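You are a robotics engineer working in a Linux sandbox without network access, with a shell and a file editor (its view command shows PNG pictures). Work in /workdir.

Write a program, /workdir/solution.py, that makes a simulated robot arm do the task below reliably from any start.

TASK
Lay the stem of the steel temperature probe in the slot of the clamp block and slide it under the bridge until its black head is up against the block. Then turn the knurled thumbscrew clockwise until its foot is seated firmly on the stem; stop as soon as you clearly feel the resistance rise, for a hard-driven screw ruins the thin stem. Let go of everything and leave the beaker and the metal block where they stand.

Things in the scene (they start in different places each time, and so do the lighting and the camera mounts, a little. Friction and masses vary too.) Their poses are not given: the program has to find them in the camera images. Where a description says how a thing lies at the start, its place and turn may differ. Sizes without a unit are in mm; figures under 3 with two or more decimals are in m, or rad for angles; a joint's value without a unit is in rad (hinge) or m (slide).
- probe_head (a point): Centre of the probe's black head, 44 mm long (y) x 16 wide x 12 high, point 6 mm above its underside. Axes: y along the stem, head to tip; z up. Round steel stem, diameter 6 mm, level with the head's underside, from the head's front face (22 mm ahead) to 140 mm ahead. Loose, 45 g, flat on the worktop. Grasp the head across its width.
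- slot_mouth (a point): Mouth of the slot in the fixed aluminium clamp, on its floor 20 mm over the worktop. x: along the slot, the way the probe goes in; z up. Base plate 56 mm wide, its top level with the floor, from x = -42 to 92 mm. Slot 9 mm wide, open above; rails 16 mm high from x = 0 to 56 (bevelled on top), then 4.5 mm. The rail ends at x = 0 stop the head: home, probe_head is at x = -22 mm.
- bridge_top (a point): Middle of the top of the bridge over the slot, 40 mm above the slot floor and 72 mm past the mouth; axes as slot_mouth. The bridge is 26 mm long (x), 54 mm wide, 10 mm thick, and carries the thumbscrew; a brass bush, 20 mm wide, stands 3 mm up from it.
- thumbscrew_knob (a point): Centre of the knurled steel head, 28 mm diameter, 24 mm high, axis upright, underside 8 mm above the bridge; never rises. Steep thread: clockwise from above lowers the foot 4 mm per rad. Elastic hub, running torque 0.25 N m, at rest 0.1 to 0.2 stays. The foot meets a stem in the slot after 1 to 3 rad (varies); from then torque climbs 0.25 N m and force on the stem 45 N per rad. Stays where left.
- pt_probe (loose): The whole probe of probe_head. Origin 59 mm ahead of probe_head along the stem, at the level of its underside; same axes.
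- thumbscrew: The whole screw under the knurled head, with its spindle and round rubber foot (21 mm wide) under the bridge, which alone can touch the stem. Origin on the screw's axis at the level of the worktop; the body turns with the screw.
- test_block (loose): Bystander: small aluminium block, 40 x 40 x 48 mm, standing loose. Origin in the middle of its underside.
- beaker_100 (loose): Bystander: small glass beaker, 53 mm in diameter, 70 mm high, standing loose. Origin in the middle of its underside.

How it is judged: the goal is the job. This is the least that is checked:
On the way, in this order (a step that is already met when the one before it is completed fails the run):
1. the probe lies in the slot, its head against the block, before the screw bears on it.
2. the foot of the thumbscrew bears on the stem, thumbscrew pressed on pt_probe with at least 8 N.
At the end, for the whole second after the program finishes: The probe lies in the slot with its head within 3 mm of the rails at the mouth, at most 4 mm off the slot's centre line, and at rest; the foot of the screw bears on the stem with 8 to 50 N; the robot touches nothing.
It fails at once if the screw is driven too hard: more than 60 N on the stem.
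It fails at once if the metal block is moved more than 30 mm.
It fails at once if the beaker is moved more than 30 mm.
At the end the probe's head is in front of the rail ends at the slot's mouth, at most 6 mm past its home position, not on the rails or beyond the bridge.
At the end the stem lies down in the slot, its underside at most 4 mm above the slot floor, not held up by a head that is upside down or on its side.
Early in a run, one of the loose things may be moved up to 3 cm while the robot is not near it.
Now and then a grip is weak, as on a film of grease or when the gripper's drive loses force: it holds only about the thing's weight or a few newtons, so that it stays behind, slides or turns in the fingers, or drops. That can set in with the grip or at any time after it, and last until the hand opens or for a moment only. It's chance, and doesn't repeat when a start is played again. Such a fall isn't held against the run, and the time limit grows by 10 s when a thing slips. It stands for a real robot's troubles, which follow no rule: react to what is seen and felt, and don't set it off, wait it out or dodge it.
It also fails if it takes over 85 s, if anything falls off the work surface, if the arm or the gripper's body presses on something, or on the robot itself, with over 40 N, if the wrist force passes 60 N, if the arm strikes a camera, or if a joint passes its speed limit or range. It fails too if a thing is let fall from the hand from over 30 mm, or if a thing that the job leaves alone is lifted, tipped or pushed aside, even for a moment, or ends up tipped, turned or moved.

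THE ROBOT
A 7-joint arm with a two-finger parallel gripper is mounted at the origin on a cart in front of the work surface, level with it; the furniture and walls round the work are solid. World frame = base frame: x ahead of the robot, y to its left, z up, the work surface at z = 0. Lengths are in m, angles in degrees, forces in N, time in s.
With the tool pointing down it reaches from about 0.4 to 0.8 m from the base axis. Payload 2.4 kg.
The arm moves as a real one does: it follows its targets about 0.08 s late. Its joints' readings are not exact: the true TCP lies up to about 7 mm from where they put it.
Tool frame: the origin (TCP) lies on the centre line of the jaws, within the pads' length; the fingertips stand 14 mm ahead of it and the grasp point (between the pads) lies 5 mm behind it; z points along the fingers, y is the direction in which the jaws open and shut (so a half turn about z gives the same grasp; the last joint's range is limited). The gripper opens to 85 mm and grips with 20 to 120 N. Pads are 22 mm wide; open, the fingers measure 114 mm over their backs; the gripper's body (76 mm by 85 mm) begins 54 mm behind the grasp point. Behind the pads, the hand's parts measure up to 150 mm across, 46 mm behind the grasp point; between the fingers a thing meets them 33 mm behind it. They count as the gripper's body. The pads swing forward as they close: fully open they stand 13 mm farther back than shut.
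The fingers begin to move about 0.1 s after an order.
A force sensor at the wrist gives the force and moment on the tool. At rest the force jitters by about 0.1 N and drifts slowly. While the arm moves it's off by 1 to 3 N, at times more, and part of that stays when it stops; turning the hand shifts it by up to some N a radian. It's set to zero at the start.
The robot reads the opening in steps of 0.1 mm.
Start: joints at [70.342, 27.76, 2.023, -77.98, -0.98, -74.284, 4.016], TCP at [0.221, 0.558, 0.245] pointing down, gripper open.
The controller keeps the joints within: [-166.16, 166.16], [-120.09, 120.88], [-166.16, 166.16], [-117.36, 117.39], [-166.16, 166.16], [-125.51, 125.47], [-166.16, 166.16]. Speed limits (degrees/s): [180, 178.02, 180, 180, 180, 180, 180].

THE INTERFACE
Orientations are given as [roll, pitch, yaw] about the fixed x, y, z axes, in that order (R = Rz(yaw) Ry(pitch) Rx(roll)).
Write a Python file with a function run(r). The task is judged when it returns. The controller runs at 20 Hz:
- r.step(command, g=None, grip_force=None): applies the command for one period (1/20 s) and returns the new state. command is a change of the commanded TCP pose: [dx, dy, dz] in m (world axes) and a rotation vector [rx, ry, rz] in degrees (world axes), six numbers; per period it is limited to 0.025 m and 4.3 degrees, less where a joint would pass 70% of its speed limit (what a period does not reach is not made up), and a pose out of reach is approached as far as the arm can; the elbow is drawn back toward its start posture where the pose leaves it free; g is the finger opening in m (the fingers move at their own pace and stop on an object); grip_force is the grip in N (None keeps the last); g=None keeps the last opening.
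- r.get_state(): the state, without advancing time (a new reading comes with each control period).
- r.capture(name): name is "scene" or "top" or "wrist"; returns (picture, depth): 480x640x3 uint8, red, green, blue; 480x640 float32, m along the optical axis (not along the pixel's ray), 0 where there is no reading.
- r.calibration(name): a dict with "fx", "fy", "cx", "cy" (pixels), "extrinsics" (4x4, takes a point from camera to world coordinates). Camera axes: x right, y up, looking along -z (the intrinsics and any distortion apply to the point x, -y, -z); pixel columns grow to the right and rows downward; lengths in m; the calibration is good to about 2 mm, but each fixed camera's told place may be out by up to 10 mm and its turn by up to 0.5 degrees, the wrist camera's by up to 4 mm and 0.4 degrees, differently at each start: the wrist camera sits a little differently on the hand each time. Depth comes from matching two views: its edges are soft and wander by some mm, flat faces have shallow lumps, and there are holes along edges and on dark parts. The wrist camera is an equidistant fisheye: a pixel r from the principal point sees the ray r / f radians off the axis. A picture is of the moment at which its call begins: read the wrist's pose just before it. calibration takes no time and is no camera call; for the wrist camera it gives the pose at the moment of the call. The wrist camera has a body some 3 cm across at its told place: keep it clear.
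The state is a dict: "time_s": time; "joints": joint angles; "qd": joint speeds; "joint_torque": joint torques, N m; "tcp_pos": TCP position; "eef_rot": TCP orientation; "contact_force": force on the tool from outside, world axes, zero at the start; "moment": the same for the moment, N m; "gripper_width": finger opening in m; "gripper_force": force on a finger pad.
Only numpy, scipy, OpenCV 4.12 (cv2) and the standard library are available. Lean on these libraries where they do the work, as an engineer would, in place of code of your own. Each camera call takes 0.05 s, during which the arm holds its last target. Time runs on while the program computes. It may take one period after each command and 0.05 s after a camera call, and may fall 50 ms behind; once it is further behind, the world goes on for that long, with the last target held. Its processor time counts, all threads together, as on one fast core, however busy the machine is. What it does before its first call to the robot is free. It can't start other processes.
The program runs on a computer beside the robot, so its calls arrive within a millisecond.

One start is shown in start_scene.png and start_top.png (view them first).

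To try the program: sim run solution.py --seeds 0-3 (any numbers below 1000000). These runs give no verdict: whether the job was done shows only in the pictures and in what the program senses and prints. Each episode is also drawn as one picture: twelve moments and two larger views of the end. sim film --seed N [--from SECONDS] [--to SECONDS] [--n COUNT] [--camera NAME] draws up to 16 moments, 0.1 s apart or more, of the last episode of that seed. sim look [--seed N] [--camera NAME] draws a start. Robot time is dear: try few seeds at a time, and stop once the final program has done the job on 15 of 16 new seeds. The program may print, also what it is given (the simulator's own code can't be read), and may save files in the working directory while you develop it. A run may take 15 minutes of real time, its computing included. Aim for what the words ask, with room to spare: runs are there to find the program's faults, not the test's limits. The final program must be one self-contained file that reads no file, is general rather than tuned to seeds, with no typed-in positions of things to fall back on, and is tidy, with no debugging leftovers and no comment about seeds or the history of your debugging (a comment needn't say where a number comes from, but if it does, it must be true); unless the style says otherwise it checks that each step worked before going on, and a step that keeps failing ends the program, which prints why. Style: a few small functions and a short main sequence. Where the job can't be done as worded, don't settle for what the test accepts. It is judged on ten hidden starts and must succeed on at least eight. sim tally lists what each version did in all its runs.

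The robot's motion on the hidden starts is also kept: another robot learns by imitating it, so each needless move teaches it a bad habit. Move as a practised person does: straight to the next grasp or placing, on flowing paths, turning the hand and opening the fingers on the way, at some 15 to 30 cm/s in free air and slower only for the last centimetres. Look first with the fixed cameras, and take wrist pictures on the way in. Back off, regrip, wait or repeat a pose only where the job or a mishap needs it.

View /workdir/start_scene.png

View /workdir/start_top.png

```bash
cd /workdir; ls -la; sim --help; nproc; python3 -c "import cv2,scipy,numpy;print(cv2.__version__,scipy.__version__,numpy.__version__)"; python3 -c "import matplotlib"
```

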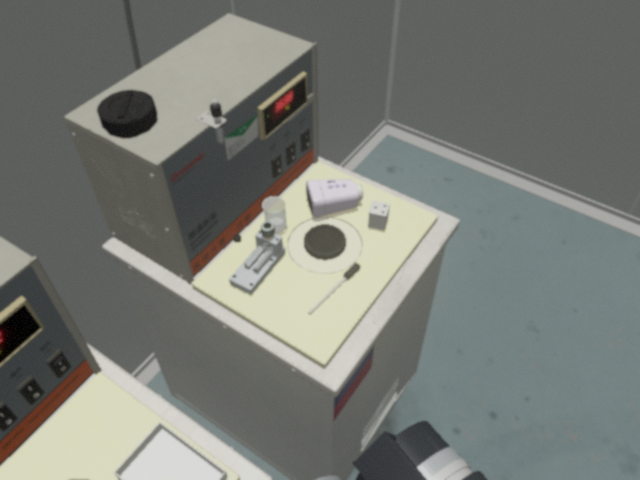

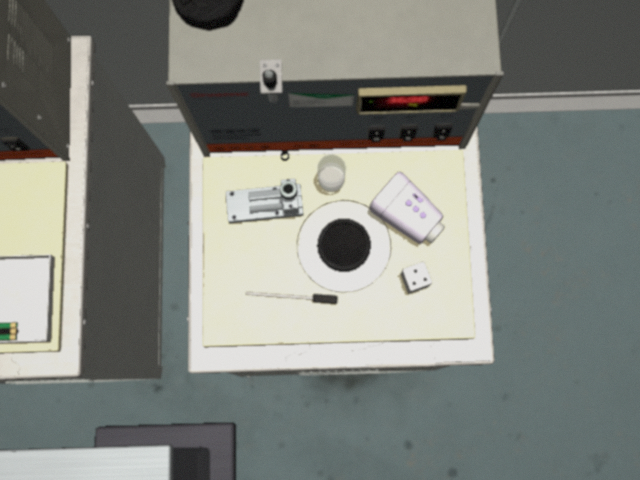

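```text
total 828
drwxr-xr-x  3 agent agent   4096 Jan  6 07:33 .
drwxr-xr-x 23 root  root    4096 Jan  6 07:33 ..
drwxr-xr-x  2 agent agent   4096 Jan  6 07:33 pics
-rw-r--r--  1 agent agent 410380 Jan  1  1970 start_scene.png
-rw-r--r--  1 agent agent 419296 Jan  1  1970 start_top.png
usage: sim [-h] {run,look,film,tally} ...

positional arguments:
  {run,look,film,tally}

options:
  -h, --help            show this help message and exit
4
4.12.0 1.16.1 2.3.5
Traceback (most recent call last):
  File "<string>", line 1, in <module>
    import matplotlib
ModuleNotFoundError: No module named 'matplotlib'
```

```bash
cd /workdir; sim run --help; sim look --help; sim film --help; mkdir -p d; cat > grab.py <<'E'
import numpy as np, pickle, time, os
def run(r):
    out={}
    for n in ("top","scene","wrist"):
        out[n]=(r.capture(n),r.calibration(n))
    out['s']=r.get_state()
    k=len(os.listdir('d'))
    print(k,out['s'],[out[n][1] for n in ("top","scene","wrist")])
    pickle.dump(out,open('d/g%d_%d.pkl'%(k,os.getpid()),'wb'))
E
sim run grab.py --seeds 0-0; ls d pics
```

```text
usage: sim run [-h] [--seeds SEEDS] [--film] program

positional arguments:
  program

options:
  -h, --help     show this help message and exit
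  --seeds SEEDS
  --film
usage: sim look [-h] [--seed SEED] [--camera CAMERA]

options:
  -h, --help       show this help message and exit
  --seed SEED
  --camera CAMERA
usage: sim film [-h] [--seed SEED] [--from START] [--to STOP] [--n N]
                [--camera CAMERA]

options:
  -h, --help       show this help message and exit
  --seed SEED
  --from START
  --to STOP
  --n N
  --camera CAMERA
seed 0: ran (1.45 s)
  peaks (forces smoothed over 0.04 s; joint_speed as a share of its limit): {'wrist_N': 0.02, 'joint_speed': 0.0}
  printed:
    0 {'time_s': 0.15, 'joints': array([ 70.34198579,  27.81833973,   2.02648922, -78.02907462,
            -0.97453043, -74.28386285,   4.0164079 ]), 'qd': array([ 0.03630071,  0.06182683, -0.05858488,  0.0292594 ,  0.12329021,
            0.10435639,  0.00652501]), 'joint_torque': array([-1.00244246e-02, -3.50017041e+01, -1.58240014e+00,  1.42500062e+01,
           -6.53876728e-01,  1.44303012e-02, -3.40403100e-02]), 'tcp_pos': array([0.22056566, 0.55755939, 0.24430346]), 'eef_rot': array([-1.79999973e+02,  1.14551286e-01,  6.84188195e+01]), 'contact_force': array([-0.00737902,  0.05631505, -0.03355841]), 'moment': array([ 0.00440951, -0.01146037, -0.00355666]), 'gripper_force': 0.0, 'gripper_width': 0.085384} [{'fx': 793.2388798571708, 'fy': 793.2388798571708, 'cx': 329.88739467514887, 'cy': 234.80569468453467, 'extrinsics': array([[-2.59686748e-04,  9.82617246e-01, -1.85642883e-01,
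             2.41249747e-01],
           [-9.99997891e-01,  1.22998588e-04,  2.04988594e-03,
            -4.20311906e-01],
           [ 2.03708709e-03,  1.85643024e-01,  9.82615142e-01,
             1.36950809e+00],
           [ 0.00000000e+00,  0.00000000e+00,  0.00000000e+00,
             1.00000000e+00]])}, {'fx': 586.8959704186503, 'fy': 586.8959704186503, 'cx': 321.0572546947246, 'cy': 232.23594027399795, 'extrinsics': array([[-0.84920348,  0.37797327, -0.36876776, -0.00886051],
           [-0.52777733, -0.63058006,  0.56905174,  0.24950788],
           [-0.01745125,  0.67786798,  0.7349765 ,  0.97960757],
           [ 0.        ,  0.        ,  0.        ,  1.        ]])}, {'fx': 428.0847524432223, 'fy': 428.0847524432223, 'cx': 316.23494973881964, 'cy': 242.32891647375277, 'extrinsics': array([[ 9.29981732e-01,  3.54599111e-01,  9.69198092e-02,
             2.48447953e-01],
           [-3.67605685e-01,  8.97218260e-01,  2.44674181e-01,
             6.16706776e-01],
           [-1.96975518e-04, -2.63170792e-01,  9.64749240e-01,
             3.73309349e-01],
           [ 0.00000000e+00,  0.00000000e+00,  0.00000000e+00,
             1.00000000e+00]])}]
1 run
d:
g0_864.pkl

pics:
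```

```bash
cd /workdir; sim run grab.py --seeds 1-11 | grep -v '^  ' ; ls d pics; cat > v.py <<'E'
import pickle,glob,cv2,numpy as np,os
fs=sorted(glob.glob('d/g*.pkl'),key=os.path.getmtime)
T=[]
for f in fs:
    o=pickle.load(open(f,'rb'))
    print(f,o['s']['tcp_pos'],o['top'][1]['extrinsics'][:3,3])
    T.append(cv2.resize(o['top'][0][0][110:390,160:520,::-1],None,fx=1.4,fy=1.4,interpolation=cv2.INTER_CUBIC))
cv2.imwrite('m.png',np.vstack([np.hstack(T[i:i+4]) for i in range(0,12,4)]))
E
python3 v.py
```

View /workdir/m.png

```text
seed 1: ran (1.45 s)
seed 2: ran (1.45 s)
seed 3: ran (1.45 s)
seed 4: ran (1.45 s)
seed 5: ran (1.45 s)
seed 6: ran (1.45 s)
seed 7: ran (1.45 s)
seed 8: ran (1.45 s)
seed 9: ran (1.45 s)
seed 10: ran (1.45 s)
seed 11: ran (1.45 s)
11 run
d:
g0_864.pkl
g10_965.pkl
g11_959.pkl
g1_895.pkl
g2_898.pkl
g3_893.pkl
g4_897.pkl
g5_927.pkl
g6_930.pkl
g7_933.pkl
g8_936.pkl
g9_962.pkl

pics:
d/g0_864.pkl [0.22056566 0.55755939 0.24430346] [ 0.24124975 -0.42031191  1.36950809]
d/g1_895.pkl [0.22056521 0.55756031 0.2443032 ] [ 0.24064223 -0.43910716  1.3892594 ]
d/g2_898.pkl [0.22056375 0.55755909 0.24430317] [ 0.22585736 -0.43893005  1.39518633]
d/g3_893.pkl [0.22056628 0.5575612  0.24430566] [ 0.23607887 -0.42949256  1.36184836]
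d/g4_897.pkl [0.22056544 0.55755943 0.24430378] [ 0.23908923 -0.43186659  1.35669783]
d/g5_927.pkl [0.22056541 0.55756055 0.24430487] [ 0.21476501 -0.4324068   1.3878813 ]
d/g6_930.pkl [0.22056389 0.55756072 0.24430486] [ 0.22077632 -0.45013195  1.3916407 ]
d/g7_933.pkl [0.22056707 0.55755985 0.24430665] [ 0.23639321 -0.42268093  1.35960519]
d/g8_936.pkl [0.22056641 0.5575601  0.24430548] [ 0.21354826 -0.42786194  1.38366383]
d/g9_962.pkl [0.22056549 0.55756065 0.24430519] [ 0.22768005 -0.4385158   1.39302883]
d/g10_965.pkl [0.22056471 0.55756053 0.24430442] [ 0.21350164 -0.43396571  1.36141702]
d/g11_959.pkl [0.22056401 0.55756162 0.24430377] [ 0.21489873 -0.43496426  1.38767217]
```

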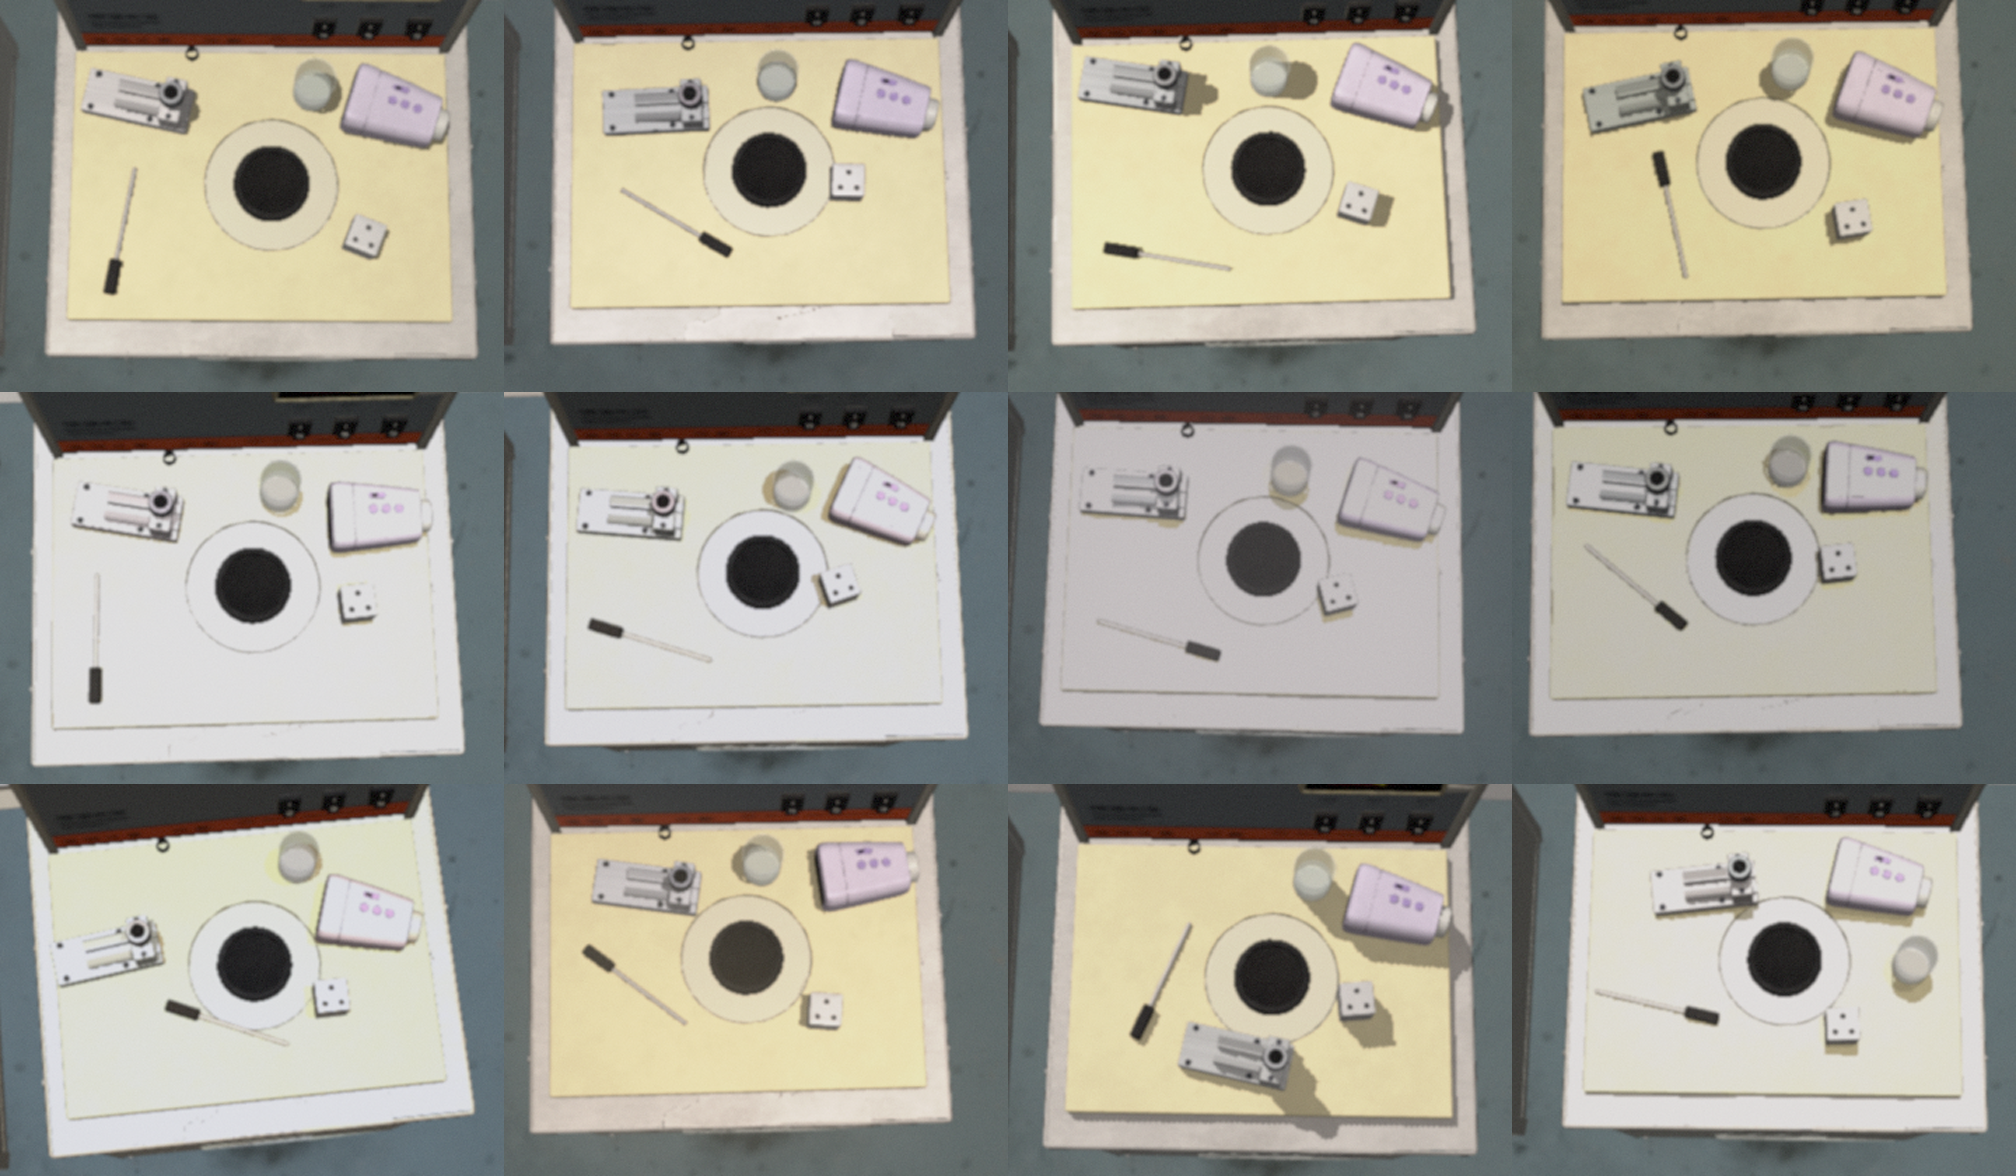

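```bash
cd /workdir; cat > v2.py <<'E'
import pickle,glob,cv2,numpy as np,os
fs=sorted(glob.glob('d/g*.pkl'),key=os.path.getmtime)
def cloud(d,c):
    v,u=np.mgrid[:480,:640]
    P=np.stack([(u-c['cx'])/c['fx']*d,-(v-c['cy'])/c['fy']*d,-d],-1)
    E=c['extrinsics'];return P@E[:3,:3].T+E[:3,3]
T=[]
for i in (0,4,8,10):
    o=pickle.load(open(fs[i],'rb'))
    (im,d),c=o['top'];P=cloud(d,c)
    h=cv2.applyColorMap(np.clip((P[...,2]+.02)/.12*255,0,255).astype('u1'),cv2.COLORMAP_TURBO);h[d==0]=0
    T.append(np.hstack([cv2.resize(a[110:390,160:520],None,fx=2,fy=2,interpolation=cv2.INTER_NEAREST) for a in (im[...,::-1],h)]))
    for uv in [(215,155),(470,155),(215,330),(470,330),(340,300),(350,238)]: print(i,uv,P[uv[1],uv[0]].round(3))
cv2.imwrite('m.png',np.vstack(T[:3]))
o=pickle.load(open(fs[0],'rb'))
(im,d),c=o['scene'];P=cloud(d,c)
h=cv2.applyColorMap(np.clip((P[...,2]+.02)/.6*255,0,255).astype('u1'),cv2.COLORMAP_TURBO);h[d==0]=0
(im3,d3),c=o['top'];P3=cloud(d3,c)
h3=cv2.applyColorMap(np.clip((P3[...,2]+.02)/.6*255,0,255).astype('u1'),cv2.COLORMAP_TURBO);h3[d3==0]=0
(im2,d2),c=o['wrist']
h2=cv2.applyColorMap(np.clip(d2/.6*255,0,255).astype('u1'),cv2.COLORMAP_TURBO);h2[d2==0]=0
cv2.imwrite('m2.png',np.vstack([np.hstack([im[...,::-1],h]),np.hstack([im3[...,::-1],h3]),np.hstack([im2[...,::-1],h2])]))
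for v in range(20,170,6): print(v,P3[v,240].round(3),P3[v,280].round(3),P3[v,400].round(3))
E
python3 v2.py
```

View /workdir/m.png

View /workdir/m2.png

```text
0 (215, 155) [ 0.644 -0.218  0.004]
0 (470, 155) [ 0.645 -0.674  0.   ]
0 (215, 330) [ 0.334 -0.225 -0.008]
0 (470, 330) [ 0.334 -0.664 -0.003]
0 (340, 300) [ 0.385 -0.441 -0.002]
0 (350, 238) [ 0.492 -0.458  0.013]
4 (215, 155) [ 0.652 -0.244 -0.01 ]
4 (470, 155) [ 0.64  -0.702 -0.022]
4 (215, 330) [ 0.34  -0.243 -0.003]
4 (470, 330) [ 0.326 -0.68  -0.017]
4 (340, 300) [ 0.384 -0.458 -0.006]
4 (350, 238) [ 0.49  -0.479  0.007]
8 (215, 155) [ 0.664 -0.257 -0.006]
8 (470, 155) [ 0.214 -0.428  1.384]
8 (215, 330) [ 0.345 -0.234  0.002]
8 (470, 330) [ 0.3   -0.676 -0.015]
8 (340, 300) [ 0.374 -0.455  0.006]
8 (350, 238) [ 0.481 -0.484  0.012]
10 (215, 155) [ 0.636 -0.224 -0.002]
10 (470, 155) [ 0.644 -0.681  0.001]
10 (215, 330) [ 0.324 -0.239  0.   ]
10 (470, 330) [ 0.332 -0.675  0.003]
10 (340, 300) [ 0.372 -0.451  0.064]
10 (350, 238) [ 0.488 -0.468  0.005]
20 [ 0.747 -0.296  0.326] [ 0.747 -0.352  0.326] [ 0.749 -0.522  0.322]
26 [ 0.737 -0.296  0.326] [ 0.739 -0.352  0.324] [ 0.739 -0.522  0.323]
32 [ 0.728 -0.296  0.327] [ 0.729 -0.352  0.324] [ 0.73  -0.521  0.324]
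38 [ 0.72  -0.296  0.326] [ 0.719 -0.353  0.328] [ 0.72  -0.521  0.326]
44 [ 0.71  -0.297  0.327] [ 0.71  -0.353  0.327] [ 0.709 -0.521  0.329]
50 [ 0.702 -0.297  0.325] [ 0.7   -0.353  0.33 ] [ 0.702 -0.521  0.325]
56 [ 0.692 -0.297  0.328] [ 0.691 -0.353  0.33 ] [ 0.692 -0.52   0.329]
62 [ 0.684 -0.297  0.325] [ 0.677 -0.354  0.342] [ 0.682 -0.52   0.331]
68 [ 0.675 -0.297  0.325] [ 0.657 -0.356  0.369] [ 0.677 -0.521  0.322]
74 [ 0.241 -0.42   1.37 ] [ 0.653 -0.355  0.359] [ 0.668 -0.52   0.323]
80 [ 0.667 -0.295  0.301] [ 0.655 -0.354  0.331] [ 0.669 -0.523  0.296]
86 [ 0.667 -0.292  0.28 ] [ 0.666 -0.35   0.281] [ 0.666 -0.524  0.282]
92 [ 0.669 -0.289  0.249] [ 0.672 -0.348  0.242] [ 0.661 -0.525  0.271]
98 [ 0.67  -0.286  0.221] [ 0.67  -0.347  0.221] [ 0.66  -0.527  0.249]
104 [ 0.67  -0.283  0.194] [ 0.671 -0.345  0.193] [ 0.656 -0.528  0.234]
110 [ 0.669 -0.281  0.172] [ 0.67  -0.344  0.168] [ 0.241 -0.42   1.37 ]
116 [ 0.668 -0.278  0.146] [ 0.668 -0.342  0.144] [ 0.664 -0.535  0.157]
122 [ 0.67  -0.274  0.109] [ 0.672 -0.34   0.105] [ 0.665 -0.538  0.125]
128 [ 0.669 -0.27   0.08 ] [ 0.671 -0.338  0.076] [ 0.663 -0.54   0.099]
134 [ 0.67  -0.267  0.045] [ 0.67  -0.336  0.044] [ 0.67  -0.545  0.046]
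140 [ 0.672 -0.262  0.004] [ 0.671 -0.334  0.009] [ 0.672 -0.549  0.005]
146 [ 0.663 -0.262 -0.002] [ 0.665 -0.333 -0.01 ] [ 0.665 -0.55  -0.01 ]
152 [ 0.65  -0.263  0.004] [ 0.651 -0.334  0.002] [ 0.654 -0.55  -0.008]
158 [ 0.639 -0.263  0.004] [ 0.641 -0.334 -0.005] [ 0.636 -0.548  0.013]
164 [ 0.624 -0.265  0.018] [ 0.241 -0.42   1.37 ] [ 0.62  -0.546  0.032]
```

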